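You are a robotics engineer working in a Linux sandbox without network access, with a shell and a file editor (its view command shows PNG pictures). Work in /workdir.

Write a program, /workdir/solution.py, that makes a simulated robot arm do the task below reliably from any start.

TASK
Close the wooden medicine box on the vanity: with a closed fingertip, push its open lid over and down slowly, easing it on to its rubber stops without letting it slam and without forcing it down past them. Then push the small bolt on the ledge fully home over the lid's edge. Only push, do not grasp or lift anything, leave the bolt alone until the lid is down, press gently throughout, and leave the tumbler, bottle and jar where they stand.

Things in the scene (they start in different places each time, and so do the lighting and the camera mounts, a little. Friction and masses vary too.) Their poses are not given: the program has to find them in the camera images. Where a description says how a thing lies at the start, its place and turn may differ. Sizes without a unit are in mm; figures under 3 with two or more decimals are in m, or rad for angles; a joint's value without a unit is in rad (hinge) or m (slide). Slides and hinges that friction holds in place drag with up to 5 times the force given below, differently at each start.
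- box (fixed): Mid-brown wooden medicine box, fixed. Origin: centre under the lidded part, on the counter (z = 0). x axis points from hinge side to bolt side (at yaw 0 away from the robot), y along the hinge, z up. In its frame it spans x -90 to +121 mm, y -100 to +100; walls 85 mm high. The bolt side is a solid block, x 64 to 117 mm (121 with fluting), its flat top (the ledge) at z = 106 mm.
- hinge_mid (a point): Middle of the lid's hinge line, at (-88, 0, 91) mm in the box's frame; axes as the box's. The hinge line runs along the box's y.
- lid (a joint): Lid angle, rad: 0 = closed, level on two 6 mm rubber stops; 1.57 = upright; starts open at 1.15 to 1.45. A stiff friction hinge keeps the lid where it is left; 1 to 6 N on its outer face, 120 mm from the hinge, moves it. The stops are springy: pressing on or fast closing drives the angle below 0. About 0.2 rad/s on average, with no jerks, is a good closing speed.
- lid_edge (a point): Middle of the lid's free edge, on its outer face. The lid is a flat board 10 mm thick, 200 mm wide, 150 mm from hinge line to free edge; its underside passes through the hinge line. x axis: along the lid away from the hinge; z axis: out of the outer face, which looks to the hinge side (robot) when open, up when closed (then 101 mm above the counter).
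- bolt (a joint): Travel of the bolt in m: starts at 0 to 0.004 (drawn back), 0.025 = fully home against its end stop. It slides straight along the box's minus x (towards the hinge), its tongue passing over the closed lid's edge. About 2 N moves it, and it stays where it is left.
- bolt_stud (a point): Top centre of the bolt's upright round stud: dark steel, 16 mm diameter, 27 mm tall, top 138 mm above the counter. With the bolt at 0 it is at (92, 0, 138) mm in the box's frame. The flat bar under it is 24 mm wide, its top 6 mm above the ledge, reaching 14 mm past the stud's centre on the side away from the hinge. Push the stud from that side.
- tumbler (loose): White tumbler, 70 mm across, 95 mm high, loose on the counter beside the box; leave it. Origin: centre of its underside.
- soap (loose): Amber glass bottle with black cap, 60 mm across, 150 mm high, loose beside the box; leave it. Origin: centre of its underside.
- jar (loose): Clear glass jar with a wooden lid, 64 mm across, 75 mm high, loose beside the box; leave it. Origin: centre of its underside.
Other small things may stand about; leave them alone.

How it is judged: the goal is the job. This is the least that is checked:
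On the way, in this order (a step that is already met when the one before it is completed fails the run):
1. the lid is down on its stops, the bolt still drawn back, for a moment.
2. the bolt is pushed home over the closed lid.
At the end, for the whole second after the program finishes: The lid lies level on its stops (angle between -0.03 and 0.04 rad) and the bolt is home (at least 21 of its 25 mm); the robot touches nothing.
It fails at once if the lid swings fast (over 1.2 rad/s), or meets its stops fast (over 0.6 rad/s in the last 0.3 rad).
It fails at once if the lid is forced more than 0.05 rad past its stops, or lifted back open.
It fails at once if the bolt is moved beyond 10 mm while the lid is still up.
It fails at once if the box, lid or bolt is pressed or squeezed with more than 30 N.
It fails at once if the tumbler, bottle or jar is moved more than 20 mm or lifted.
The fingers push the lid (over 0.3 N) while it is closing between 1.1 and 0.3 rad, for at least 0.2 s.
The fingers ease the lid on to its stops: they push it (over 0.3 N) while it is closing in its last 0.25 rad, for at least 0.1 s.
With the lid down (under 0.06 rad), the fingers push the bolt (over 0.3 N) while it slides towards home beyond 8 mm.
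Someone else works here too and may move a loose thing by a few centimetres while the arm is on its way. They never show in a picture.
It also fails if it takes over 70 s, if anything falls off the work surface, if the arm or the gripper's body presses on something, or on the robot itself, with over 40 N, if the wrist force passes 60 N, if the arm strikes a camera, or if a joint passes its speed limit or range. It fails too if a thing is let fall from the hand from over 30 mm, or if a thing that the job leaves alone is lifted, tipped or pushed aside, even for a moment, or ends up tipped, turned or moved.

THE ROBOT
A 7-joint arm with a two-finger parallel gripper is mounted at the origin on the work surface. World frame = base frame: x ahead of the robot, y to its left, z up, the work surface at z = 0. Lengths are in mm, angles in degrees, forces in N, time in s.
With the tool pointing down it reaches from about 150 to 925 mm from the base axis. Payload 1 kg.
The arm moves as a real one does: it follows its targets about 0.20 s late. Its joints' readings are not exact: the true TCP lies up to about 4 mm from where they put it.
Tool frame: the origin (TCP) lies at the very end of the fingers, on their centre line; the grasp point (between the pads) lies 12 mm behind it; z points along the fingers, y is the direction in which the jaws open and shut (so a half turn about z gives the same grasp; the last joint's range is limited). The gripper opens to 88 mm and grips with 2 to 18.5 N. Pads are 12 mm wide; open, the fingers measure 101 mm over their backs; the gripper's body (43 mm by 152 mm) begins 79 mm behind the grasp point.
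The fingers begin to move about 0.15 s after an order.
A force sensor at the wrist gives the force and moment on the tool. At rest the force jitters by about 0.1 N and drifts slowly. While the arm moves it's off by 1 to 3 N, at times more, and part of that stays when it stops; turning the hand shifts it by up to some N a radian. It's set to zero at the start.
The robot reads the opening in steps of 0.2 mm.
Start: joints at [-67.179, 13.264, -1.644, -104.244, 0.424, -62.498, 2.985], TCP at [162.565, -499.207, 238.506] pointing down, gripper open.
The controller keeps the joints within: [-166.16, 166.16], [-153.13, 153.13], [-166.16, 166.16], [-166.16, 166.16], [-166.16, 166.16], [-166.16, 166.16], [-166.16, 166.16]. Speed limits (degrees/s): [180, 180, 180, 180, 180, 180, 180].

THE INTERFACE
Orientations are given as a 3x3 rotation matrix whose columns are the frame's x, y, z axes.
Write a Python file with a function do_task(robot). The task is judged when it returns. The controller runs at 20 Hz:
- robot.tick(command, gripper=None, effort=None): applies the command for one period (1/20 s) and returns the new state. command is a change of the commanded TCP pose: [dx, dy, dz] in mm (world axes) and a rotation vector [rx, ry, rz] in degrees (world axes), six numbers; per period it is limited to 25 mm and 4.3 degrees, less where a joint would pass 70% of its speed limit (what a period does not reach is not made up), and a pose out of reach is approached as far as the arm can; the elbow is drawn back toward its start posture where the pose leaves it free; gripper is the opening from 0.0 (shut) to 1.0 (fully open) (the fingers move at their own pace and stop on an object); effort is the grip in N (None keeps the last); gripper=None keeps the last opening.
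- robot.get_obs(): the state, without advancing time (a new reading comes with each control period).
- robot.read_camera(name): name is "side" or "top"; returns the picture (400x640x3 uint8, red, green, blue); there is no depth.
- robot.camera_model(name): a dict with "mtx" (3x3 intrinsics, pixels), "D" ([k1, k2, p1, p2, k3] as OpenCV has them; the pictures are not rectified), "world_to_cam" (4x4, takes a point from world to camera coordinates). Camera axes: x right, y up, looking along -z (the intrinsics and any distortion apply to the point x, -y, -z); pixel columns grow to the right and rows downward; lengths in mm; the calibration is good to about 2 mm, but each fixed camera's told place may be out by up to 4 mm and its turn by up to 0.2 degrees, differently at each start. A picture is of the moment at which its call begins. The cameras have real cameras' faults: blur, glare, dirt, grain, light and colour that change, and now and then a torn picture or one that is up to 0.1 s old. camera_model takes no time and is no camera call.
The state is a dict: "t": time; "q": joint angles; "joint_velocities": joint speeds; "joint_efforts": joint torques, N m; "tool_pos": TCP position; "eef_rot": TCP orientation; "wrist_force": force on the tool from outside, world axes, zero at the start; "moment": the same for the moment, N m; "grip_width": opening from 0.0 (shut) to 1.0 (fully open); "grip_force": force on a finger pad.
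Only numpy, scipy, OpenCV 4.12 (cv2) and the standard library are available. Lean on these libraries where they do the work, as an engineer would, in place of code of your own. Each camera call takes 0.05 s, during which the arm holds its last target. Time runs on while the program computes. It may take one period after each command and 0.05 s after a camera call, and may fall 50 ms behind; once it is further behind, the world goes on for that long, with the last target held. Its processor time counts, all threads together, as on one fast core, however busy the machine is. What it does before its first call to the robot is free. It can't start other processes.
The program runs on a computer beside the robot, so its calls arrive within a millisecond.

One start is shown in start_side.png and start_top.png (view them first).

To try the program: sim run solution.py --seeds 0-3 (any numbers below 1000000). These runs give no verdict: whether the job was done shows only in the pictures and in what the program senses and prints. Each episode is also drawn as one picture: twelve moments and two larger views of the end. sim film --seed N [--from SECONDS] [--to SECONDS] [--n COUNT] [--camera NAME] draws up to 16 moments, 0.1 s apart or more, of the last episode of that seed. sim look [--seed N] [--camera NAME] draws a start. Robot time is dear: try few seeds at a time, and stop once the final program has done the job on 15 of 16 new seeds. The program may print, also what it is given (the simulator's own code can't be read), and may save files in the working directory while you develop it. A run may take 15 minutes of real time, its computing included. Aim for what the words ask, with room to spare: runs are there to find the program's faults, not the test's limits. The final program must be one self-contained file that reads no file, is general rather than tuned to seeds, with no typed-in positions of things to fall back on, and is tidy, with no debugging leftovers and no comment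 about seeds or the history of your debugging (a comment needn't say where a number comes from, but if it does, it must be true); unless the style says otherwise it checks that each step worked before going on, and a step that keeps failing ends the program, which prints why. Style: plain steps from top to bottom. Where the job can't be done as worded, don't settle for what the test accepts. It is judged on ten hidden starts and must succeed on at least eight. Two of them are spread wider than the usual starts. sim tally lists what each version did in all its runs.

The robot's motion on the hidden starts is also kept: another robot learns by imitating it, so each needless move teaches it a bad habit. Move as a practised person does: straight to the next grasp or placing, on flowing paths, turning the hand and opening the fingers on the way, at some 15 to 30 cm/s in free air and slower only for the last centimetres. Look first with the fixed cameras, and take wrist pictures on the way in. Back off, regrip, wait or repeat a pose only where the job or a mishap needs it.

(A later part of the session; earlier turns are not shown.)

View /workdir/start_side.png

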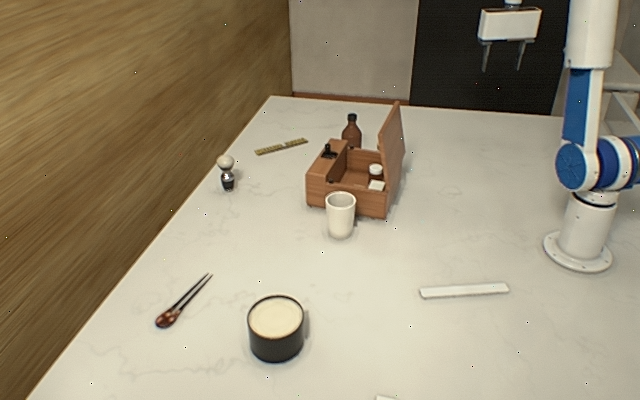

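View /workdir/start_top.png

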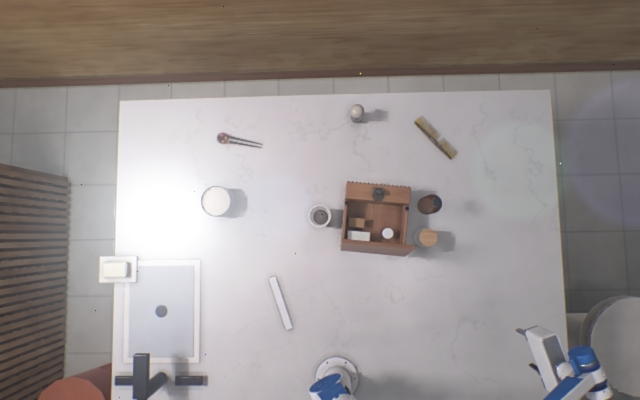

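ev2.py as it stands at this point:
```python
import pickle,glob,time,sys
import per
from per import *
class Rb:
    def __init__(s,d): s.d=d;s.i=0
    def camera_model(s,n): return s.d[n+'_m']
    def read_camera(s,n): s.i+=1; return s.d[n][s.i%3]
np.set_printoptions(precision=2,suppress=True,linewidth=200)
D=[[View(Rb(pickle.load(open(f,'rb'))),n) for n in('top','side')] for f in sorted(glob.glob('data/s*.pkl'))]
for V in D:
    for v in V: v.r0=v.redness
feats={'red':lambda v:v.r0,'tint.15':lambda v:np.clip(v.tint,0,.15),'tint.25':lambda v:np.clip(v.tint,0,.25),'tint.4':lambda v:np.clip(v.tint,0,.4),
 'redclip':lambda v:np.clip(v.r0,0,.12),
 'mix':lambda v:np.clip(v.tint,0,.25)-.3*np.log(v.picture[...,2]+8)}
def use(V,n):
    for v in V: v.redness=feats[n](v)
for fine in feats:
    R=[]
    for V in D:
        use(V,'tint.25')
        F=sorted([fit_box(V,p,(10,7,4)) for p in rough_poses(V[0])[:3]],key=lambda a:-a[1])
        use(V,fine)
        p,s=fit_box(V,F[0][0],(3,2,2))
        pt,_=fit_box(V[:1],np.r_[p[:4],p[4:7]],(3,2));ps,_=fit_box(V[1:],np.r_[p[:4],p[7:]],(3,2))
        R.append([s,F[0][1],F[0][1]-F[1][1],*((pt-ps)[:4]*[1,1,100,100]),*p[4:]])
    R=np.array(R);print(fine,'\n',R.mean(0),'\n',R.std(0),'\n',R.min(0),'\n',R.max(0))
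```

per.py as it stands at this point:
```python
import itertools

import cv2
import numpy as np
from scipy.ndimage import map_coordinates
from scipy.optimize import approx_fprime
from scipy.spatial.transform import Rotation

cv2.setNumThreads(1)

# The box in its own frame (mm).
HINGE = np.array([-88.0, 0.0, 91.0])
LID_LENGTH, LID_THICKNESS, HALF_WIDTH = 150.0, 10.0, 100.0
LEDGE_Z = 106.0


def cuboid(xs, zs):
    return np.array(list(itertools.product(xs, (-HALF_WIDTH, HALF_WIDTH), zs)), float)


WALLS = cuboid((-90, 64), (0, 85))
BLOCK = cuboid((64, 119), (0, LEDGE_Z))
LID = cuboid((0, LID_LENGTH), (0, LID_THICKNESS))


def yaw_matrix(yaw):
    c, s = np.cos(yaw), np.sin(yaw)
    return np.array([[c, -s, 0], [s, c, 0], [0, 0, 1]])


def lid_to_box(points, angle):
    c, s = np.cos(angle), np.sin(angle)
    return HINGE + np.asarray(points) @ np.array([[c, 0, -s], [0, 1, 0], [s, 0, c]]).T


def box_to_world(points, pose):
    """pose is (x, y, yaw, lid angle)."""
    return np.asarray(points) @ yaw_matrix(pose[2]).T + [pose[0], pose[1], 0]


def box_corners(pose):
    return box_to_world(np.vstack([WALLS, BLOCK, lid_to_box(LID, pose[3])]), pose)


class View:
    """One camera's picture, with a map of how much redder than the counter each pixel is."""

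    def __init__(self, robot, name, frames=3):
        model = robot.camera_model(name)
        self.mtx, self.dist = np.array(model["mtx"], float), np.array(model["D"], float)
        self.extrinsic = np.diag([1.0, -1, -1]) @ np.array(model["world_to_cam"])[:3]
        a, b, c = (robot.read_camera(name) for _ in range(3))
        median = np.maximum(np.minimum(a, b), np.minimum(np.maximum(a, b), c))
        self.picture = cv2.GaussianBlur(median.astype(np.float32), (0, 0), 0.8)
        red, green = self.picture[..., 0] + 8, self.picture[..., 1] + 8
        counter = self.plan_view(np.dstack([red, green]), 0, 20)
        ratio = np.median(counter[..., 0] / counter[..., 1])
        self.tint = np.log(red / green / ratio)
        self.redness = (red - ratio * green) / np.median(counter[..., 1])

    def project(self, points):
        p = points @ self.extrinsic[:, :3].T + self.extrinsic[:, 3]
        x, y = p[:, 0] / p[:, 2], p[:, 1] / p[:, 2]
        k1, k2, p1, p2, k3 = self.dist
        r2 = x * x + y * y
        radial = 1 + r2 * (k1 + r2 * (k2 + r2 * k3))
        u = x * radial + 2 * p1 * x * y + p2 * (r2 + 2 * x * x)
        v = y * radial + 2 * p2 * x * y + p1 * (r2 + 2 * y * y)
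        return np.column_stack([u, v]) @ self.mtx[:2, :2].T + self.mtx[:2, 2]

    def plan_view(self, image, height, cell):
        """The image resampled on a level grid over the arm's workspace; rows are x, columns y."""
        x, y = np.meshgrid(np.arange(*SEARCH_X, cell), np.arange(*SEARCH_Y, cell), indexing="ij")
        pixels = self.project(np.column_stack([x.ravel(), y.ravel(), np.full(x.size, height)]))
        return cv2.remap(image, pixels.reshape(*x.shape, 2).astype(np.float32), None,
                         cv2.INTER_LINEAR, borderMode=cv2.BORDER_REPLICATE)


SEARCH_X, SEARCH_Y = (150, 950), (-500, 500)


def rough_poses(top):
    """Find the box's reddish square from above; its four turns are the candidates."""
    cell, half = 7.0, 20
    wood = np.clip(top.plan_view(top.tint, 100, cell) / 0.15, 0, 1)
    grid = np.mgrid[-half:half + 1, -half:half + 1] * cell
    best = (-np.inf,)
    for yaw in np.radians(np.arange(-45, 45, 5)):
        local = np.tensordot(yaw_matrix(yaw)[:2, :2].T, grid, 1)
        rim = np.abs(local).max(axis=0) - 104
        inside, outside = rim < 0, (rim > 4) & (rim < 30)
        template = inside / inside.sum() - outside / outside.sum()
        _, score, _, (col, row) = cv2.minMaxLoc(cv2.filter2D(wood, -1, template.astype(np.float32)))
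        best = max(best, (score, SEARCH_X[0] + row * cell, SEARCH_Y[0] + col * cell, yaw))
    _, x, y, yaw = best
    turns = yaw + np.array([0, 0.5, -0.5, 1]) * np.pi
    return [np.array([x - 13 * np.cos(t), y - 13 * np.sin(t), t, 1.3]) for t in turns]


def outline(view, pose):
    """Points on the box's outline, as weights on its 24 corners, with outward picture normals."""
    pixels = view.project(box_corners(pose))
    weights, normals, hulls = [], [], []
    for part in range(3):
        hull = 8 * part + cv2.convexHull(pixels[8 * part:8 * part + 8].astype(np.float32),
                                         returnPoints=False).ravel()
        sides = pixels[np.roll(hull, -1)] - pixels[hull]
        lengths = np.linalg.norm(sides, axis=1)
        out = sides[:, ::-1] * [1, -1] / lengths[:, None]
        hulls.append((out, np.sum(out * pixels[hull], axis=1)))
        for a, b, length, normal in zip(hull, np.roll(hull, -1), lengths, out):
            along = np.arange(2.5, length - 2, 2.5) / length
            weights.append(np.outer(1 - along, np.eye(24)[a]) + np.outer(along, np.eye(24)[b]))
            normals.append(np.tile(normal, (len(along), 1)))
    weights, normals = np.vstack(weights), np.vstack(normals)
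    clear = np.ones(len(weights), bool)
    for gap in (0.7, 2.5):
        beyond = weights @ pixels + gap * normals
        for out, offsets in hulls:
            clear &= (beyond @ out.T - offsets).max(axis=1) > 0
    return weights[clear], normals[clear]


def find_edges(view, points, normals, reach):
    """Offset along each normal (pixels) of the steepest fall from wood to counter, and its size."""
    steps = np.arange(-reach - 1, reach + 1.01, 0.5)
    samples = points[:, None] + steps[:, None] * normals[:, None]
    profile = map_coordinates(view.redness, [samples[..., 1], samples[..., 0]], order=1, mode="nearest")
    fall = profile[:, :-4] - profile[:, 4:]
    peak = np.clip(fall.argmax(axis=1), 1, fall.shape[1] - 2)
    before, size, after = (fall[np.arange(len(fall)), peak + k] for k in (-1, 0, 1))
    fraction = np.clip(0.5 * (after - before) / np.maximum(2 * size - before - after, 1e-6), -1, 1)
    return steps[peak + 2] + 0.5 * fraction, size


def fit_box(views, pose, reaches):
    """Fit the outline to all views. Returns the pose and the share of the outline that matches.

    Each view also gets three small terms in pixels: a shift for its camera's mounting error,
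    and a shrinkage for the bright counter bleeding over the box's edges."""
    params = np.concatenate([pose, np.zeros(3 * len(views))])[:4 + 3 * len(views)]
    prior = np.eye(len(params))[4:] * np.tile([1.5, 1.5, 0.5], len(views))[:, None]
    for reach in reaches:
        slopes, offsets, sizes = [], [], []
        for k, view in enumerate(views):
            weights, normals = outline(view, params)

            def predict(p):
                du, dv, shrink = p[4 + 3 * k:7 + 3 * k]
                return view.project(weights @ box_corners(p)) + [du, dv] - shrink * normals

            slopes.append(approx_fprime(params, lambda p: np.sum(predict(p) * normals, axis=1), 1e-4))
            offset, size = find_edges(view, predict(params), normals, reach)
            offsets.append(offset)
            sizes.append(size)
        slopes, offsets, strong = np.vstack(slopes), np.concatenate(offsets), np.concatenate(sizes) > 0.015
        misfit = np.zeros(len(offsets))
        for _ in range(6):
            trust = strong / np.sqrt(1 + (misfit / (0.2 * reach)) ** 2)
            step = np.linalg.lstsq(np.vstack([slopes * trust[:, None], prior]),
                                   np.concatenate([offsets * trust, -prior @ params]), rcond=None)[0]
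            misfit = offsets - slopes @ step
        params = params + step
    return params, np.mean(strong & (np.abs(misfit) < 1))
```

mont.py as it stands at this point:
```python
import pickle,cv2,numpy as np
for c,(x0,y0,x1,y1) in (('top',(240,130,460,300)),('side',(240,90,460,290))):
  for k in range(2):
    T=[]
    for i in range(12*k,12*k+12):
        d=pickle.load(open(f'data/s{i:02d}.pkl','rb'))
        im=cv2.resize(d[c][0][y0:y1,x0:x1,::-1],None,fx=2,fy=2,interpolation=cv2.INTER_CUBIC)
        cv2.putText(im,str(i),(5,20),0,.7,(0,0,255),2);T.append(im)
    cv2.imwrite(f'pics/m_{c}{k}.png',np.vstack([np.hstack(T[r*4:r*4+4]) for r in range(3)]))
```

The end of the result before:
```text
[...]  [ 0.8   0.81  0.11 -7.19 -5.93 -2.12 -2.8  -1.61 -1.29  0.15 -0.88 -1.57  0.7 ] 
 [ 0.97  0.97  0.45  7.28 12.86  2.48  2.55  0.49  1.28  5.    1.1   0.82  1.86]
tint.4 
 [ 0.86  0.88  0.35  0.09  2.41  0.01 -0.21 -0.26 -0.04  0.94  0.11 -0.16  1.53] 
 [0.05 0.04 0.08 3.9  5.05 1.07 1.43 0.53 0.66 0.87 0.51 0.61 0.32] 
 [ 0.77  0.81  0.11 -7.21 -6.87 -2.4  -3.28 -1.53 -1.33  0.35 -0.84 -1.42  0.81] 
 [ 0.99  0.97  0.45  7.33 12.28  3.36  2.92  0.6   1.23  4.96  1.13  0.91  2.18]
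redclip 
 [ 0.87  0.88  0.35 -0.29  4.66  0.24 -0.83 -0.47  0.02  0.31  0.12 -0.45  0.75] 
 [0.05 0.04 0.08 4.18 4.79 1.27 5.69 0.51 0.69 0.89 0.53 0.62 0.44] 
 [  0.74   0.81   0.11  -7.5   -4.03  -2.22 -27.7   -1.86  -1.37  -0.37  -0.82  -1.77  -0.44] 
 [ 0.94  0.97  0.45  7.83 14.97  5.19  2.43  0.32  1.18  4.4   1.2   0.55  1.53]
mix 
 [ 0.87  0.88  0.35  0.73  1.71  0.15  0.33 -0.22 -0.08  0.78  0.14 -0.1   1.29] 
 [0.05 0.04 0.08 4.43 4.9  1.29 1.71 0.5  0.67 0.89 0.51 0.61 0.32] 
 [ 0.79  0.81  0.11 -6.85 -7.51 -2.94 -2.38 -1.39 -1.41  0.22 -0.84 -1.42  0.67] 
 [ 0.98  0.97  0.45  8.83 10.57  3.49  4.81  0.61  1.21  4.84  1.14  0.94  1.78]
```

```bash
cd /workdir; cat > ev3.py <<'E'
exec(open('ev2.py').read().split('for fine in')[0])
V=D[9];use(V,'tint.25')
c=rough_poses(V[0]);print(c)
for p in c[:3]:
  for r in (10,7,4,3):
    p,s=fit_box(V,p,(r,));print(r,p,s)
E
python3 ev3.py
```

```text
[array([630.04,  65.64,   0.7 ,   1.3 ]), array([648.36,  64.04,   2.27,   1.3 ]), array([631.64,  83.96,  -0.87,   1.3 ]), array([649.96,  82.36,   3.84,   1.3 ])]
10 [628.38  73.03   0.75   1.43  -1.88  -1.6    4.65   0.95  -0.45   1.66] 0.7448979591836735
7 [627.92  73.54   0.76   1.43  -1.95  -1.37   4.82   0.95  -0.77   1.64] 0.8067796610169492
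4 [627.51  74.73   0.76   1.43  -1.86  -1.18   5.01   0.93  -1.03   1.7 ] 0.8141891891891891
3 [627.54  74.99   0.76   1.43  -1.77  -1.17   5.02   0.96  -1.08   1.69] 0.8141891891891891
10 [654.87  67.66   2.31   1.33  -1.67  -1.66   2.98   1.63  -1.22   0.07] 0.5676691729323309
7 [654.74  68.69   2.31   1.35  -1.55  -1.65   3.     1.54  -1.05   0.43] 0.5676691729323309
4 [655.06  68.8    2.31   1.35  -1.53  -1.61   2.94   1.44  -1.05   0.54] 0.5895522388059702
3 [655.28  68.9    2.31   1.36  -1.51  -1.56   2.93   1.38  -1.04   0.58] 0.585820895522388
10 [636.48  83.02  -0.83   1.36  -1.77  -2.55   3.2    1.98  -0.83  -1.04] 0.6507936507936508
7 [636.47  84.23  -0.83   1.4   -1.7   -2.47   3.22   2.    -0.97  -0.91] 0.6947791164658634
4 [636.68  84.18  -0.83   1.4   -1.7   -2.38   3.24   1.92  -1.06  -1.04] 0.704
3 [636.68  84.1   -0.83   1.41  -1.64  -2.28   3.29   1.82  -1.02  -1.07] 0.648
```

```bash
cd /workdir; cat >> ev3.py <<'E'
v=V[0];p=np.array([628,74,.76,1.43]);w,n=outline(v,p);P=v.project(w@box_corners(p));o,s=find_edges(v,P,n,10)
c0=((P.min(0)+P.max(0))/2).astype(int)-75
im=cv2.resize(v.picture[c0[1]:c0[1]+150,c0[0]:c0[0]+150,::-1].astype('u1'),None,fx=6,fy=6,interpolation=cv2.INTER_CUBIC)
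f=lambda q:tuple(np.round((q-c0+.5)*6-.5).astype(int))
for q,nn,oo in zip(P,n,o): cv2.line(im,f(q),f(q+nn*oo),(0,0,255));cv2.circle(im,f(q),2,(0,255,0),-1)
cv2.imwrite('pics/fit.png',im)
d=pickle.load(open('data/s09.pkl','rb'));cv2.imwrite('pics/z.png',np.hstack(d['top'])[...,::-1])
E
python3 ev3.py >/dev/null
```

View /workdir/pics/fit.png

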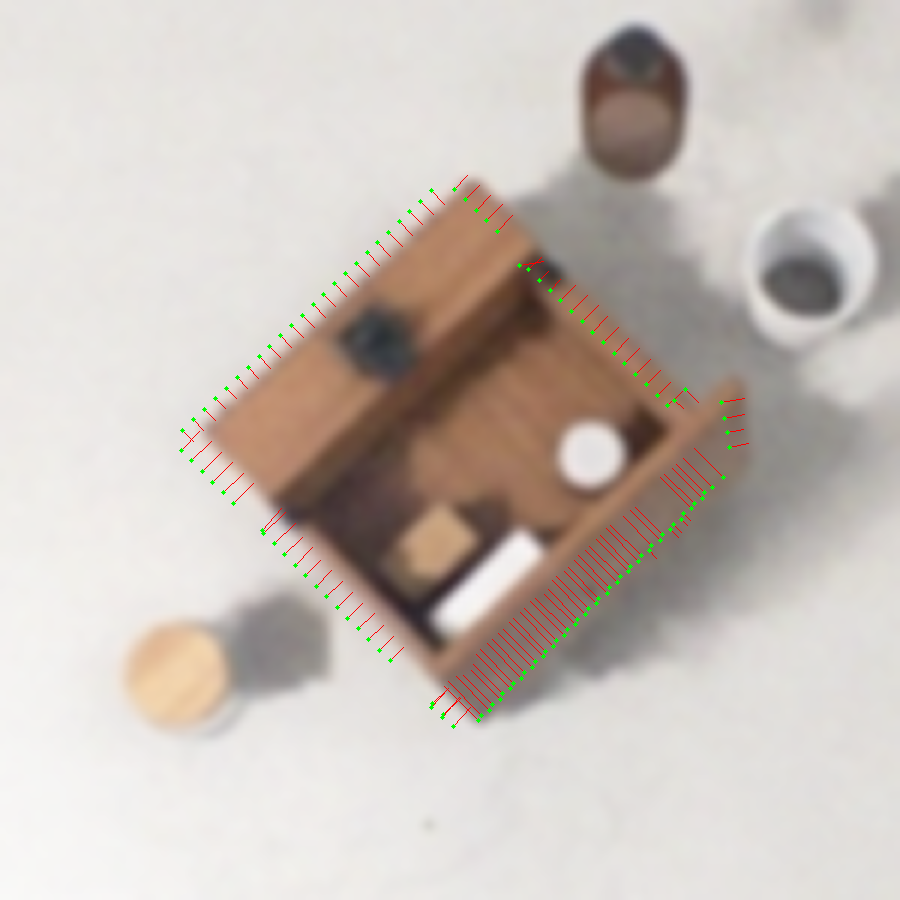

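```bash
cd /workdir; python3 - <<'E'
s=open('per.py').read()
s=s.replace('for gap in (0.7, 2.5)','for gap in (0.05, 2.5)')
s=s.replace("    prior = np.eye(len(params))[4:] * np.tile([1.5, 1.5, 0.5], len(views))[:, None]\n","")
s=s.replace("    for reach in reaches:\n","    for reach in reaches:\n        prior = np.eye(len(params))[4:] * np.tile([1.5, 1.5, 0.3 * reach ** 2], len(views))[:, None]\n")
s=s.replace("- shrink * normals","- (shrink + 0.8) * normals")
s=s.replace("misfit = np.zeros(len(offsets))","misfit = offsets")
open('per.py','w').write(s)
E
OMP_NUM_THREADS=1 python3 ev2.py; sed -i 's/range(2)$/range(2)/' cap.py
```

```text
red 
 [ 0.89  0.88  0.46 -0.91  3.58  0.03 -0.13 -0.33  0.11 -0.27  0.02 -0.28  0.28] 
 [0.04 0.05 0.07 3.8  4.83 0.74 0.99 0.47 0.64 0.15 0.46 0.66 0.31] 
 [ 0.83  0.71  0.27 -8.31 -6.33 -1.96 -3.13 -1.44 -1.3  -0.62 -0.93 -1.66 -0.51] 
 [ 0.96  0.96  0.56  7.37 13.06  1.34  1.86  0.67  1.31  0.08  1.11  1.27  0.72]
tint.15 
 [ 0.86  0.88  0.46 -0.1   1.5   0.09  0.   -0.14 -0.01 -0.71  0.07 -0.12 -0.13] 
 [0.05 0.05 0.07 3.84 4.27 0.84 1.13 0.43 0.65 0.27 0.48 0.62 0.36] 
 [ 0.75  0.71  0.27 -6.7  -6.16 -1.85 -2.32 -1.01 -1.33 -1.18 -0.83 -1.48 -0.94] 
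 [ 0.95  0.96  0.56  7.76 10.76  2.02  2.12  0.67  1.18 -0.09  1.12  1.16  0.39]
tint.25 
 [ 0.89  0.88  0.46 -0.2   1.89  0.06 -0.23 -0.21  0.01 -0.18  0.06 -0.11  0.49] 
 [0.04 0.05 0.07 3.71 4.63 0.81 1.3  0.51 0.62 0.22 0.46 0.68 0.33] 
 [ 0.8   0.71  0.27 -7.23 -7.68 -1.55 -2.88 -1.55 -1.25 -0.62 -0.87 -1.54 -0.28] 
 [ 0.96  0.96  0.56  7.29 11.93  1.82  2.67  0.81  1.27  0.36  1.08  1.45  1.04]
tint.4 
 [ 0.86  0.88  0.46 -0.07  1.42 -0.01 -0.26 -0.17  0.01 -0.04  0.05 -0.04  0.68] 
 [0.06 0.05 0.07 3.76 4.76 0.85 1.47 0.49 0.63 0.22 0.47 0.65 0.3 ] 
 [ 0.77  0.71  0.27 -7.08 -7.77 -1.84 -3.46 -1.32 -1.32 -0.41 -0.84 -1.39  0.2 ] 
 [ 0.99  0.96  0.56  7.53 11.48  2.43  3.21  0.82  1.24  0.49  1.12  1.45  1.35]
redclip 
 [ 0.87  0.88  0.46 -0.31  3.57  0.13  0.39 -0.36  0.04 -0.63  0.08 -0.36 -0.05] 
 [0.05 0.05 0.07 4.05 4.45 0.69 0.99 0.46 0.66 0.24 0.49 0.66 0.42] 
 [ 0.72  0.71  0.27 -6.85 -4.91 -1.32 -1.21 -1.4  -1.33 -1.1  -0.84 -1.76 -1.14] 
 [ 0.94  0.96  0.56  8.03 13.08  1.68  2.43  0.46  1.19 -0.05  1.15  1.03  0.71]
mix 
 [ 0.87  0.88  0.46  0.14  0.88  0.02  0.02 -0.11 -0.03 -0.2   0.07  0.01  0.45] 
 [0.05 0.05 0.07 3.7  4.69 0.88 1.51 0.5  0.64 0.2  0.47 0.68 0.32] 
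 [ 0.77  0.71  0.27 -6.83 -8.73 -2.09 -2.54 -1.31 -1.41 -0.56 -0.85 -1.42 -0.2 ] 
 [ 0.98  0.96  0.56  8.07 10.69  1.97  3.52  1.    1.22  0.22  1.14  1.71  0.95]
```

```bash
cd /workdir; python3 - <<'E'
s=open('per.py').read()
s=s.replace("        self.redness = (red - ratio * green) / np.median(counter[..., 1])\n","        self.redness = np.clip(self.tint, 0, 0.25)\n")
open('per.py','w').write(s)
open('exp.py','w').write(s+'''
import pickle
LOG=[]
class Arm:
    def __init__(s,robot):
        s.robot=robot; s.obs=robot.get_obs(); s.pos=np.array(s.obs['tool_pos']); s.rot=Rotation.from_matrix(s.obs['eef_rot']); s.tag=''
    def step(s,pos,rot=None):
        rot=s.rot if rot is None else rot
        s.obs=s.robot.tick(np.r_[pos-s.pos,(rot*s.rot.inv()).as_rotvec(degrees=True)],gripper=0.0)
        s.pos,s.rot=np.array(pos),rot
        LOG.append((s.tag,s.pos,s.obs))
def hand(pose,tilt):
    return Rotation.from_euler('ZYX',[pose[2],-tilt,np.pi])
def tilt(a): return 0.4*max(a-0.25,0)
def on_lid(pose,a): return box_to_world(lid_to_box([125,0,10+6*np.sin(a-tilt(a))],a),pose)
def bez(P,u):
    P=np.array(P,float)
    while len(P)>1: P=P[:-1]*(1-u)+P[1:]*u
    return P[0]
def do_task(robot):
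    V=[View(robot,'top'),View(robot,'side')]
    F=[fit_box(V,p,(10,7,4)) for p in rough_poses(V[0])[:3]]
    pose,sc=fit_box(V,max(F,key=lambda a:a[1])[0],(3,2,2));print(pose,sc)
    arm=Arm(robot);R=yaw_matrix(pose[2]);B=lambda *p:box_to_world(p,pose)
    a=pose[3]+.15;p0=arm.pos;r0=arm.rot;e=on_lid(pose,a);dr=(hand(pose,tilt(a))*r0.inv()).as_rotvec()
    arm.tag='go'
    for u in np.linspace(0,1,70):
        u=u*u*(3-2*u);arm.step(bez([p0,e-R[:,0]*90,e],u),Rotation.from_rotvec(dr*u)*r0)
    arm.tag='lid'
    while a>-.06:
        a-=.05*np.interp(a,[.05,.2],[.05,.22]);arm.step(on_lid(pose,a),hand(pose,tilt(a)))
        if arm.obs['wrist_force'][2]>12:break
    arm.tag='hold'
    for _ in range(8):arm.step(arm.pos)
    arm.tag='hop';p0=arm.pos
    for u in np.linspace(0,1,36):
        u=u*u*(3-2*u);arm.step(bez([p0,B(37,0,185),B(128,0,190),B(120,0,123)],u))
    arm.tag='bolt';x=120
    while x>70:
        x-=.05*np.interp(x,[90,100],[6,15]);arm.step(B(x,0,123))
        if arm.obs['wrist_force']@R[:,0]>14:break
    arm.tag='hold2'
    for _ in range(8):arm.step(arm.pos)
    arm.tag='out';p0=arm.pos
    for u in np.linspace(0,1,25):
        u=u*u*(3-2*u);arm.step(bez([p0,B(x+20,0,123),B(x+20,0,200)],u))
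    for _ in range(8):arm.step(arm.pos)
    pickle.dump((pose,LOG),open('data/log_%d.pkl'%pose[0],'wb'))
''')
E
cat > show.py <<'E'
import pickle,sys
from per import *
np.set_printoptions(precision=1,suppress=True,linewidth=200,floatmode='fixed')
pose,L=pickle.load(open(sys.argv[1],'rb'));R=yaw_matrix(pose[2]);o=np.r_[pose[:2],0]
for i,(tag,p,ob) in enumerate(L):
    c=(p-o)@R
    if i%(8 if tag in('go','out') or (tag=='lid' and c[2]>112) else 2 if tag in('bolt','hop') else 1)==0:
        print(tag,'%.2f'%ob['t'],c,(ob['tool_pos']-o)@R,'F',ob['wrist_force']@R,'M',ob['moment']@R*1000, ob['q'].round() if i%8==0 else '')
E
sim run exp.py --seeds 1; python3 show.py data/log_*.pkl; ls pics
```

```text
seed 1: ran (21.75 s)
  peaks (forces smoothed over 0.04 s; joint_speed as a share of its limit): {'wrist_N': 19.17, 'joint_speed': 0.16}
  printed:
    [ 5.38893795e+02  2.96767568e+00  1.99655053e-01  1.22456917e+00
     -8.09938889e-01  2.38850001e-01 -1.11880788e-01  3.73564620e-03
     -9.59374192e-01  1.95342156e-01] 0.9186046511627907
seed 1 drawn, picture: /workdir/pics/film_25_1.png
1 run
go 0.35 [-468.4 -417.6  238.5] [-468.4 -417.6  238.5] F [-0.0  0.1  0.1] M [-3.5  8.7 -3.2] [ -67.0   13.0   -2.0 -104.0    0.0  -62.0    3.0]
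go 0.75 [-446.3 -387.1  236.9] [-461.8 -407.7  238.4] F [ 0.2  0.3 -1.3] M [-2.1  4.4 -4.5] [ -67.0   12.0   -1.0 -106.0    1.0  -62.0    3.0]
go 1.15 [-390.4 -311.5  232.9] [-419.3 -351.0  235.4] F [-1.0 -0.1 -1.2] M [ 8.6 17.3  5.6] [ -62.0    6.0    0.0 -113.0    2.0  -59.0    2.0]
go 1.55 [-317.3 -217.2  227.9] [-352.6 -263.7  231.0] F [0.8 1.8 0.6] M [13.0 28.0  8.6] [ -55.0   -2.0    4.0 -122.0    4.0  -55.0    2.0]
go 1.95 [-242.5 -128.3  223.2] [-277.6 -170.6  226.0] F [2.8 2.6 0.1] M [29.8 41.1 32.8] [ -44.0   -9.0    9.0 -129.0    6.0  -50.0    4.0]
go 2.35 [-177.4  -60.8  219.7] [-207.8  -91.9  221.7] F [1.7 3.6 1.8] M [17.3 62.4 57.9] [ -33.0  -11.0   14.0 -133.0    8.0  -44.0    4.0]
go 2.75 [-128.3  -20.5  217.6] [-152.0  -37.5  219.0] F [1.1 3.8 2.6] M [10.2 85.2 64.9] [ -24.0  -10.0   16.0 -133.0    8.0  -38.0    1.0]
go 3.15 [-96.7  -3.6 216.7] [-112.1   -8.2  217.2] F [1.3 5.1 2.0] M [-0.7 98.5 92.2] [ -16.0   -7.0   14.0 -132.0    8.0  -33.0   -6.0]
go 3.55 [-80.9  -0.1 216.5] [-88.9   1.2 216.7] F [0.7 6.0 1.0] M [-19.7 116.9  95.8] [ -12.0   -5.0   11.0 -131.0   10.0  -30.0  -16.0]
lid 3.95 [-73.9  -0.0 216.1] [-78.8   0.8 216.6] F [-0.1  5.9  0.9] M [-17.9 125.1 101.9] [  -9.0   -4.0    7.0 -130.0   12.0  -29.0  -21.0]
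lid 4.35 [-62.8   0.0 214.3] [-68.2   0.1 215.2] F [0.7 5.8 1.8] M [-13.7 105.3 104.8] [  -7.0   -2.0    6.0 -128.0   10.0  -31.0  -19.0]
lid 4.75 [-51.9   0.0 211.5] [-58.2   0.0 212.9] F [-4.7  7.3  7.0] M [211.7 680.9 203.9] [  -5.0    0.0    5.0 -126.0    8.0  -33.0  -17.0]
lid 5.15 [-41.2   0.0 207.8] [-47.5   0.1 209.7] F [-4.2  7.0  6.9] M [208.3 664.2 197.5] [  -3.0    2.0    4.0 -123.0    6.0  -35.0  -15.0]
lid 5.55 [-30.9  -0.0 203.1] [-37.0   0.2 205.5] F [-3.4  7.0  6.5] M [223.3 660.0 184.3] [  -2.0    5.0    3.0 -121.0    5.0  -37.0  -13.0]
lid 5.95 [-21.1   0.0 197.5] [-26.9   0.3 200.4] F [-4.0  7.5  5.6] M [250.0 662.7 186.8] [  -1.0    7.0    3.0 -119.0    4.0  -39.0  -12.0]
lid 6.35 [-11.8  -0.0 191.0] [-16.9   0.4 194.1] F [-3.7  7.5  5.1] M [305.4 689.4 188.2] [   0.0    9.0    2.0 -117.0    3.0  -40.0  -11.0]
lid 6.75 [ -3.2   0.0 183.7] [ -7.8   0.5 187.1] F [-2.8  7.6  5.4] M [343.7 710.1 185.1] [   1.0   11.0    2.0 -115.0    2.0  -42.0  -10.0]
lid 7.15 [  4.8   0.0 175.7] [  0.5   0.6 179.4] F [-2.9  8.4  5.1] M [368.4 735.2 163.3] [   2.0   13.0    1.0 -113.0    2.0  -44.0  -10.0]
lid 7.55 [ 12.1   0.0 166.9] [  8.1   0.6 170.9] F [-3.0  7.6  4.9] M [382.3 749.2 163.4] [   2.0   16.0    1.0 -111.0    1.0  -45.0   -9.0]
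lid 7.95 [ 18.5  -0.0 157.6] [ 14.8   0.7 161.9] F [-2.0  7.8  5.1] M [400.6 758.3 153.6] [   3.0   18.0    1.0 -110.0    1.0  -47.0   -8.0]
lid 8.35 [ 24.0   0.0 147.7] [ 20.8   0.8 152.2] F [-2.7  7.9  4.7] M [406.3 790.9 133.7] [   3.0   20.0    1.0 -108.0    0.0  -49.0   -8.0]
lid 8.75 [ 28.7  -0.0 137.4] [ 25.8   0.8 142.1] F [-2.0  7.9  4.7] M [425.9 818.8 129.4] [   3.0   22.0    1.0 -106.0    0.0  -50.0   -7.0]
lid 9.15 [ 32.4  -0.0 126.5] [ 29.9   0.9 131.4] F [-1.8  7.8  5.3] M [415.9 777.5 104.3] [   4.0   24.0    1.0 -105.0   -0.0  -51.0   -7.0]
lid 9.55 [ 34.7   0.0 117.4] [ 32.8   0.9 121.2] F [-2.5  8.6  5.1] M [488.5 938.2 105.7] [   4.0   25.0    0.0 -105.0   -0.0  -50.0   -7.0]
lid 9.95 [ 35.7   0.0 111.6] [ 35.0   0.5 114.4] F [-3.3  8.2  4.8] M [ 471.9 1002.8  116.1] [   4.0   26.0    0.0 -105.0   -0.0  -50.0   -7.0]
lid 10.00 [ 35.8   0.0 111.0] [ 35.2   0.5 113.8] F [-3.0  8.3  4.8] M [ 478.4 1012.6   99.8] 
lid 10.05 [ 35.9  -0.0 110.5] [ 35.4   0.4 113.2] F [-2.7  8.2  5.3] M [ 459.6 1009.7  104.8] 
lid 10.10 [ 36.0   0.0 110.0] [ 35.5   0.4 112.5] F [-2.8  8.1  5.0] M [464.7 999.6 110.9] 
lid 10.15 [ 36.1   0.0 109.6] [ 35.6   0.4 111.9] F [-3.0  8.0  5.4] M [ 463.6 1012.1  106.6] 
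lid 10.20 [ 36.1  -0.0 109.1] [ 35.7   0.4 111.4] F [-2.8  8.1  5.5] M [ 461.1 1013.1  116.6] 
lid 10.25 [ 36.2   0.0 108.7] [ 35.8   0.4 110.9] F [-2.5  7.9  5.2] M [449.9 962.9 106.6] 
lid 10.30 [ 36.2   0.0 108.3] [ 35.9   0.4 110.4] F [-2.6  7.8  5.2] M [ 458.3 1003.8  110.9] 
lid 10.35 [ 36.3  -0.0 107.9] [ 36.0   0.4 109.9] F [-2.9  7.9  5.3] M [446.2 983.3  98.0] [   4.0   26.0    0.0 -105.0   -0.0  -49.0   -7.0]
lid 10.40 [ 36.3   0.0 107.6] [ 36.1   0.4 109.5] F [-2.8  8.1  5.1] M [456.3 981.7 103.2] 
lid 10.45 [ 36.4   0.0 107.3] [ 36.2   0.4 109.1] F [-2.6  8.0  5.6] M [435.5 953.8 108.2] 
lid 10.50 [ 36.4  -0.0 106.9] [ 36.3   0.3 108.8] F [-2.5  8.0  5.3] M [435.2 961.8 109.3] 
lid 10.55 [ 36.4   0.0 106.6] [ 36.4   0.3 108.4] F [-2.4  7.8  5.1] M [420.1 937.5 105.8] 
lid 10.60 [ 36.5  -0.0 106.3] [ 36.5   0.3 108.1] F [-2.4  8.0  5.2] M [443.2 960.1 108.9] 
lid 10.65 [ 36.5   0.0 106.0] [ 36.5   0.3 107.7] F [-2.6  8.0  5.2] M [449.2 957.9 107.0] 
lid 10.70 [ 36.6   0.0 105.6] [ 36.5   0.3 107.4] F [-2.7  8.0  5.4] M [438.8 963.2 105.2] 
lid 10.75 [ 36.6   0.0 105.3] [ 36.6   0.3 107.1] F [-2.6  8.1  5.2] M [439.5 969.1 115.4] [   4.0   26.0    0.0 -105.0   -0.0  -49.0   -7.0]
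lid 10.80 [ 36.6  -0.0 105.0] [ 36.6   0.3 106.7] F [-2.8  8.2  5.3] M [438.7 956.0 107.5] 
lid 10.85 [ 36.7  -0.0 104.7] [ 36.6   0.3 106.4] F [-2.8  8.3  5.5] M [441.9 962.7 109.4] 
lid 10.90 [ 36.7   0.0 104.3] [ 36.7   0.3 106.1] F [-2.5  8.1  5.6] M [447.5 963.1 108.5] 
lid 10.95 [ 36.7  -0.0 104.0] [ 36.7   0.3 105.7] F [-2.5  8.2  5.5] M [445.4 968.0 116.0] 
lid 11.00 [ 36.8   0.0 103.7] [ 36.8   0.3 105.4] F [-2.7  7.8  5.4] M [444.8 966.0 106.6] 
lid 11.05 [ 36.8  -0.0 103.3] [ 36.8   0.3 105.1] F [-2.8  8.2  5.5] M [441.9 977.2 105.1] 
lid 11.10 [ 36.8  -0.0 103.0] [ 36.8   0.3 104.8] F [-2.7  8.1  5.5] M [446.1 970.4 110.7] 
lid 11.15 [ 36.9   0.0 102.7] [ 36.8   0.3 104.4] F [-2.6  8.1  5.1] M [452.0 974.9 111.1] [   4.0   26.0    0.0 -105.0   -0.0  -48.0   -7.0]
lid 11.20 [ 36.9  -0.0 102.4] [ 37.0   0.3 104.2] F [-2.5  8.0  5.6] M [450.7 937.8  99.7] 
lid 11.25 [ 36.9   0.0 102.0] [ 37.1   0.2 103.9] F [-2.3  7.8  5.5] M [427.6 939.8 105.0] 
lid 11.30 [ 36.9  -0.0 101.7] [ 37.1   0.2 103.6] F [-2.7  8.1  5.4] M [433.7 950.7 113.9] 
lid 11.35 [ 37.0  -0.0 101.4] [ 37.2   0.2 103.2] F [-2.4  8.1  5.4] M [435.7 945.5 114.0] 
lid 11.40 [ 37.0   0.0 101.1] [ 37.2   0.3 102.9] F [-2.4  7.8  5.3] M [429.5 941.3 111.3] 
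lid 11.45 [ 37.0   0.0 100.7] [ 37.2   0.3 102.6] F [-2.5  7.8  5.4] M [430.2 954.6  95.1] 
lid 11.50 [ 37.0  -0.0 100.4] [ 37.2   0.3 102.3] F [-2.6  7.8  5.5] M [432.0 960.1  99.5] 
lid 11.55 [ 37.1  -0.0 100.1] [ 37.3   0.3 102.0] F [-2.8  8.0  7.2] M [451.1 989.0  96.4] [   4.0   27.0    0.0 -105.0   -0.0  -48.0   -7.0]
lid 11.60 [37.1  0.0 99.7] [ 37.3   0.2 101.9] F [-3.4  8.4  8.9] M [ 499.9 1118.0  105.2] 
lid 11.65 [37.1  0.0 99.4] [ 37.3   0.2 101.9] F [-3.9  8.4  9.7] M [ 537.9 1226.6   96.2] 
lid 11.70 [37.1  0.0 99.1] [ 37.3   0.2 101.9] F [-4.6  8.6 11.1] M [ 576.9 1350.8  102.1] 
lid 11.75 [37.2 -0.0 98.8] [ 37.3   0.2 101.9] F [-5.1  8.9 12.4] M [ 618.6 1460.8  104.7] 
hold 11.80 [37.2 -0.0 98.8] [ 37.3   0.2 101.8] F [-5.8  9.0 13.6] M [ 655.3 1571.1   95.7] 
hold 11.85 [37.2 -0.0 98.8] [ 37.3   0.2 101.8] F [-6.3  9.1 14.8] M [ 686.3 1659.0   95.6] 
hold 11.90 [37.2 -0.0 98.8] [ 37.3   0.2 101.8] F [-6.6  9.4 15.3] M [ 694.7 1731.9  101.6] 
hold 11.95 [37.2 -0.0 98.8] [ 37.3   0.2 101.8] F [-6.9  9.3 15.6] M [ 717.2 1768.9  107.2] [   4.0   27.0    0.0 -105.0   -0.0  -48.0   -7.0]
hold 12.00 [37.2 -0.0 98.8] [ 37.3   0.2 101.8] F [-6.9  9.2 15.7] M [ 715.7 1806.0  103.5] 
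hold 12.05 [37.2 -0.0 98.8] [ 37.3   0.2 101.8] F [-7.1  9.4 15.9] M [ 718.9 1817.0  106.2] 
hold 12.10 [37.2 -0.0 98.8] [ 37.3   0.2 101.8] F [-7.1  9.5 15.9] M [ 722.5 1836.3  101.7] 
hold 12.15 [37.2 -0.0 98.8] [ 37.3   0.2 101.8] F [-7.2  9.5 16.0] M [ 727.1 1820.6   94.7] 
hop 12.25 [37.2 -0.0 99.4] [ 37.3   0.2 101.8] F [-7.0  9.4 16.1] M [ 721.2 1827.8  107.4] 
hop 12.35 [ 37.3   0.0 104.0] [ 37.3   0.2 101.8] F [-6.9  9.3 15.9] M [ 713.0 1795.3   90.8] [   4.0   27.0   -0.0 -105.0   -0.0  -48.0   -7.0]
hop 12.45 [ 37.9  -0.0 112.3] [ 37.2   0.3 101.9] F [-2.5  7.8  7.0] M [432.1 956.6  96.8] 
hop 12.55 [ 39.8  -0.0 123.0] [ 38.2   0.0 104.5] F [2.9 5.8 0.5] M [ 34.1 -10.9  97.8] 
hop 12.65 [ 43.6  -0.0 134.7] [ 39.0  -0.1 112.7] F [2.6 5.9 0.6] M [40.0 -6.8 99.1] 
hop 12.75 [ 49.6  -0.0 146.1] [ 41.3  -0.4 123.7] F [1.6 5.2 0.8] M [ 32.2  -2.2 106.5] [   4.0   25.0   -0.0 -104.0   -0.0  -51.0   -7.0]
hop 12.85 [ 57.8   0.0 156.0] [ 45.3  -0.9 135.4] F [2.6 6.0 0.0] M [ 34.3  -0.4 103.7] 
hop 12.95 [ 67.7   0.0 163.4] [ 51.5  -1.1 146.4] F [2.9 6.0 1.0] M [ 6.8 -7.7 98.4] 
hop 13.05 [ 78.7   0.0 167.8] [ 60.0  -0.3 156.5] F [2.0 6.3 0.6] M [ 35.4 -12.3 108.3] 
hop 13.15 [ 89.8  -0.0 168.8] [ 69.9   0.1 163.8] F [2.4 6.6 0.9] M [ 30.9  -7.1 101.8] [  4.0  25.0   1.0 -98.0  -0.0 -57.0  -7.0]
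hop 13.25 [ 99.9   0.0 166.6] [ 80.3   0.1 167.3] F [3.5 6.5 0.5] M [ 38.2 -12.5 108.6] 
hop 13.35 [108.4   0.0 161.5] [ 90.6   0.1 167.5] F [ 3.0  5.5 -0.1] M [ 25.5 -17.7 100.0] 
hop 13.45 [114.6   0.0 154.3] [100.1   0.0 164.7] F [2.0 5.2 0.5] M [ 28.5 -16.4 104.6] 
hop 13.55 [118.4  -0.0 145.9] [107.5   0.0 159.5] F [2.4 6.1 0.6] M [ 35.1  -5.7 110.0] [  4.0  29.0   1.0 -93.0  -1.0 -59.0  -6.0]
hop 13.65 [120.2   0.0 137.4] [113.3   0.0 152.5] F [ 3.1  5.7 -0.3] M [ 31.3 -20.1 111.8] 
hop 13.75 [120.5  -0.0 130.0] [116.9   0.0 144.6] F [3.2 5.4 0.3] M [ 25.3 -24.4 103.5] 
hop 13.85 [120.2   0.0 124.9] [119.6  -0.1 137.4] F [ 3.0  6.0 -0.8] M [ 31.4 -23.7 107.9] 
hop 13.95 [120.0   0.0 123.0] [120.7  -0.1 131.2] F [ 2.2  6.2 -0.2] M [ 38.4 -12.1  96.8] [  4.0  32.0   2.0 -92.0  -1.0 -56.0  -6.0]
bolt 14.05 [118.5  -0.0 123.0] [120.2  -0.0 126.6] F [2.6 5.5 0.3] M [ 30.6 -21.9  92.2] 
bolt 14.15 [117.0   0.0 123.0] [119.5   0.1 124.4] F [2.9 5.8 0.2] M [ 21.5 -18.7 106.1] 
bolt 14.25 [115.5   0.0 123.0] [118.3   0.2 123.0] F [2.6 5.6 0.7] M [ 33.3 -17.4 106.6] 
bolt 14.35 [114.0  -0.0 123.0] [116.7   0.4 122.0] F [2.4 5.8 0.1] M [ 20.9  -7.9 115.5] [  4.0  32.0   2.0 -93.0  -1.0 -55.0  -6.0]
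bolt 14.45 [112.5   0.0 123.0] [115.3   0.6 122.1] F [ 2.1  6.3 -0.2] M [ 29.3  -6.0 107.5] 
bolt 14.55 [111.0   0.0 123.0] [114.0   0.7 122.5] F [ 2.4  6.1 -0.1] M [ 31.6  -7.5 107.0] 
bolt 14.65 [109.5  -0.0 123.0] [112.6   0.9 122.7] F [2.6 5.7 0.1] M [ 33.3 -15.9 114.6] 
bolt 14.75 [108.0  -0.0 123.0] [111.1   0.9 122.9] F [ 2.8  5.7 -0.2] M [ 25.6 -18.7 103.9] [  4.0  31.0   2.0 -94.0  -1.0 -55.0  -6.0]
bolt 14.85 [106.5   0.0 123.0] [109.4   0.5 122.9] F [2.6 6.0 0.4] M [ 21.3  -7.2 105.9] 
bolt 14.95 [105.0  -0.0 123.0] [107.9   0.2 123.0] F [ 2.3  5.8 -0.1] M [ 36.6 -16.3 104.1] 
bolt 15.05 [103.5  -0.0 123.0] [106.4   0.1 123.0] F [2.5 5.9 0.0] M [ 29.5 -16.9  98.8] 
bolt 15.15 [102.0   0.0 123.0] [105.7   0.1 123.1] F [ 5.1  5.1 -2.2] M [ -34.0 -524.7  120.5] [  4.0  31.0   1.0 -95.0  -1.0 -54.0  -6.0]
bolt 15.25 [100.5   0.0 123.0] [104.5   0.1 123.1] F [ 5.6  5.3 -2.5] M [ -51.6 -594.2  118.3] 
bolt 15.35 [ 99.0  -0.0 123.0] [102.7   0.1 123.1] F [ 5.9  5.1 -2.1] M [ -40.5 -590.4  115.2] 
bolt 15.45 [ 97.6   0.0 123.0] [100.9   0.1 123.1] F [ 5.5  5.4 -2.0] M [ -15.0 -593.2  109.0] 
bolt 15.55 [ 96.4  -0.0 123.0] [ 99.2   0.1 123.1] F [ 5.5  5.6 -2.2] M [  -3.2 -586.8  112.2] [  4.0  30.0   1.0 -96.0  -1.0 -54.0  -6.0]
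bolt 15.65 [ 95.2   0.0 123.0] [ 97.7   0.1 123.1] F [ 5.4  5.6 -2.3] M [   5.6 -582.3  111.6] 
bolt 15.75 [ 94.2  -0.0 123.0] [ 96.4   0.1 123.1] F [ 5.5  6.1 -2.5] M [  27.2 -587.4  116.1] 
bolt 15.85 [ 93.2  -0.0 123.0] [ 95.2   0.0 123.1] F [ 5.5  5.9 -2.0] M [  33.7 -590.5  107.2] 
bolt 15.95 [ 92.4   0.0 123.0] [ 94.2   0.0 123.0] F [ 5.5  5.8 -2.0] M [  58.8 -577.9  121.6] [  4.0  30.0   1.0 -96.0  -1.0 -54.0  -6.0]
bolt 16.05 [ 91.6   0.0 123.0] [ 93.2   0.0 123.0] F [ 5.3  6.0 -2.0] M [  71.7 -578.6  110.7] 
bolt 16.15 [ 90.8   0.0 123.0] [ 92.3   0.0 123.0] F [ 5.5  6.1 -1.8] M [  88.1 -585.0  109.3] 
bolt 16.25 [ 90.2   0.0 123.0] [ 91.5  -0.0 123.0] F [ 5.4  6.3 -1.9] M [  99.5 -585.3  114.0] 
bolt 16.35 [ 89.6  -0.0 123.0] [ 90.8  -0.0 123.0] F [ 5.3  6.2 -1.8] M [ 119.9 -579.8  114.4] [  4.0  30.0   1.0 -97.0  -1.0 -54.0  -6.0]
bolt 16.45 [ 89.0   0.0 123.0] [ 90.1  -0.0 123.0] F [ 5.6  6.4 -1.8] M [ 146.8 -584.9  108.0] 
bolt 16.55 [ 88.4  -0.0 123.0] [ 89.5  -0.0 123.0] F [ 5.4  6.6 -1.8] M [ 157.3 -576.4  112.0] 
bolt 16.65 [ 87.8   0.0 123.0] [ 88.9  -0.0 123.0] F [ 5.5  6.7 -1.6] M [ 170.0 -570.4  110.4] 
bolt 16.75 [ 87.2  -0.0 123.0] [ 88.3  -0.0 123.0] F [ 5.3  6.7 -1.4] M [ 152.5 -573.3  111.2] [  4.0  29.0   1.0 -97.0  -1.0 -53.0  -6.0]
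bolt 16.85 [ 86.6   0.0 123.0] [ 87.7  -0.0 123.0] F [ 5.5  6.5 -1.8] M [ 150.9 -574.4  109.9] 
bolt 16.95 [ 86.0  -0.0 123.0] [ 87.0  -0.0 123.0] F [ 5.4  6.4 -1.4] M [ 140.8 -562.9  106.8] 
bolt 17.05 [ 85.4   0.0 123.0] [ 86.4  -0.0 123.0] F [ 5.5  6.4 -1.6] M [ 141.8 -570.4  102.6] 
bolt 17.15 [ 84.8  -0.0 123.0] [ 85.8  -0.0 123.0] F [ 5.7  6.6 -1.7] M [ 135.0 -578.5  119.5] [  4.0  29.0   1.0 -98.0  -1.0 -53.0  -6.0]
bolt 17.25 [ 84.2  -0.0 123.0] [ 85.2  -0.1 123.0] F [ 5.5  6.5 -1.8] M [ 144.9 -576.5  119.8] 
bolt 17.35 [ 83.6   0.0 123.0] [ 84.6  -0.1 123.0] F [ 5.6  6.3 -2.0] M [ 130.5 -568.5  112.3] 
bolt 17.45 [ 83.0  -0.0 123.0] [ 84.0  -0.1 123.0] F [ 5.6  6.5 -1.5] M [ 120.9 -578.6  107.0] 
bolt 17.55 [ 82.4   0.0 123.0] [ 83.4  -0.1 123.0] F [ 5.7  6.4 -1.9] M [ 120.8 -586.8  112.9] [  4.0  29.0   1.0 -98.0  -1.0 -53.0  -6.0]
bolt 17.65 [ 81.8  -0.0 123.0] [ 82.8  -0.1 123.0] F [ 5.5  6.3 -1.8] M [ 118.8 -586.9  121.7] 
bolt 17.75 [ 81.2   0.0 123.0] [ 82.5  -0.1 123.0] F [ 6.5  6.2 -2.4] M [  93.3 -739.4  116.7] 
bolt 17.85 [ 80.6  -0.0 123.0] [ 82.4  -0.0 123.1] F [ 8.0  6.0 -3.5] M [  27.2 -988.1  118.2] 
bolt 17.95 [ 80.0   0.0 123.0] [ 82.4  -0.0 123.1] F [ 9.1  5.8 -4.5] M [   -4.2 -1213.2   130.9] [  4.0  29.0   1.0 -98.0  -1.0 -53.0  -6.0]
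bolt 18.05 [ 79.4  -0.0 123.0] [ 82.4  -0.0 123.1] F [10.2  5.6 -5.3] M [  -40.9 -1416.6   132.3] 
bolt 18.15 [ 78.8   0.0 123.0] [ 82.3  -0.0 123.2] F [11.3  5.3 -6.2] M [  -77.6 -1603.7   143.0] 
bolt 18.25 [ 78.2  -0.0 123.0] [ 82.3  -0.0 123.2] F [12.4  4.9 -6.8] M [ -122.8 -1812.4   140.8] 
bolt 18.35 [ 77.6   0.0 123.0] [ 82.3  -0.0 123.2] F [13.5  4.7 -7.8] M [ -156.8 -2004.4   136.2] [  4.0  29.0   1.0 -98.0  -1.0 -53.0  -6.0]
hold2 18.45 [ 77.3   0.0 123.0] [ 82.3   0.0 123.3] F [14.3  4.7 -8.6] M [ -192.5 -2204.2   148.5] 
hold2 18.50 [ 77.3   0.0 123.0] [ 82.3   0.0 123.3] F [14.8  4.4 -9.0] M [ -204.3 -2289.8   145.7] 
hold2 18.55 [ 77.3   0.0 123.0] [ 82.2   0.0 123.3] F [15.2  4.4 -9.3] M [ -212.7 -2355.3   148.3] 
hold2 18.60 [ 77.3   0.0 123.0] [ 82.2   0.0 123.3] F [15.3  4.4 -9.5] M [ -224.5 -2383.0   147.4] 
hold2 18.65 [ 77.3   0.0 123.0] [ 82.2   0.0 123.3] F [15.6  4.3 -9.6] M [ -236.5 -2407.6   149.9] 
hold2 18.70 [ 77.3   0.0 123.0] [ 82.2   0.0 123.3] F [15.7  4.3 -9.6] M [ -236.4 -2414.4   150.6] 
hold2 18.75 [ 77.3   0.0 123.0] [ 82.2   0.0 123.3] F [15.7  4.2 -9.6] M [ -233.3 -2417.5   158.0] [  4.0  29.0   1.0 -99.0  -1.0 -52.0  -6.0]
hold2 18.80 [ 77.3   0.0 123.0] [ 82.2   0.0 123.3] F [15.7  4.2 -9.7] M [ -226.5 -2430.6   144.5] 
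out 19.15 [ 83.0  -0.0 124.9] [ 82.2   0.0 123.4] F [ 15.1   4.0 -12.1] M [ -239.5 -2346.8   156.6] [  4.0  29.0   1.0 -98.0  -1.0 -52.0  -6.0]
out 19.55 [ 94.4   0.0 153.0] [ 86.8  -1.2 134.7] F [ 2.5  5.6 -0.6] M [ 27.8 -12.6 100.5] [  4.0  29.0   1.0 -97.0  -1.0 -55.0  -6.0]
out 19.95 [ 97.3  -0.0 197.0] [ 96.5   0.2 178.3] F [ 2.6  5.8 -0.0] M [ 31.3 -10.3 104.4] [  4.0  27.0   1.0 -93.0  -1.0 -60.0  -6.0]
out 20.35 [ 97.3  -0.0 200.0] [ 97.0  -0.0 199.1] F [ 2.6  5.8 -0.2] M [ 28.1 -10.9 100.3] [  4.0  26.0   1.0 -92.0  -1.0 -62.0  -6.0]
film_25_1.png
fit.png
look_1.png
m_side0.png
m_side1.png
m_top0.png
m_top1.png
w.png
z.png
```

View /workdir/pics/film_25_1.png

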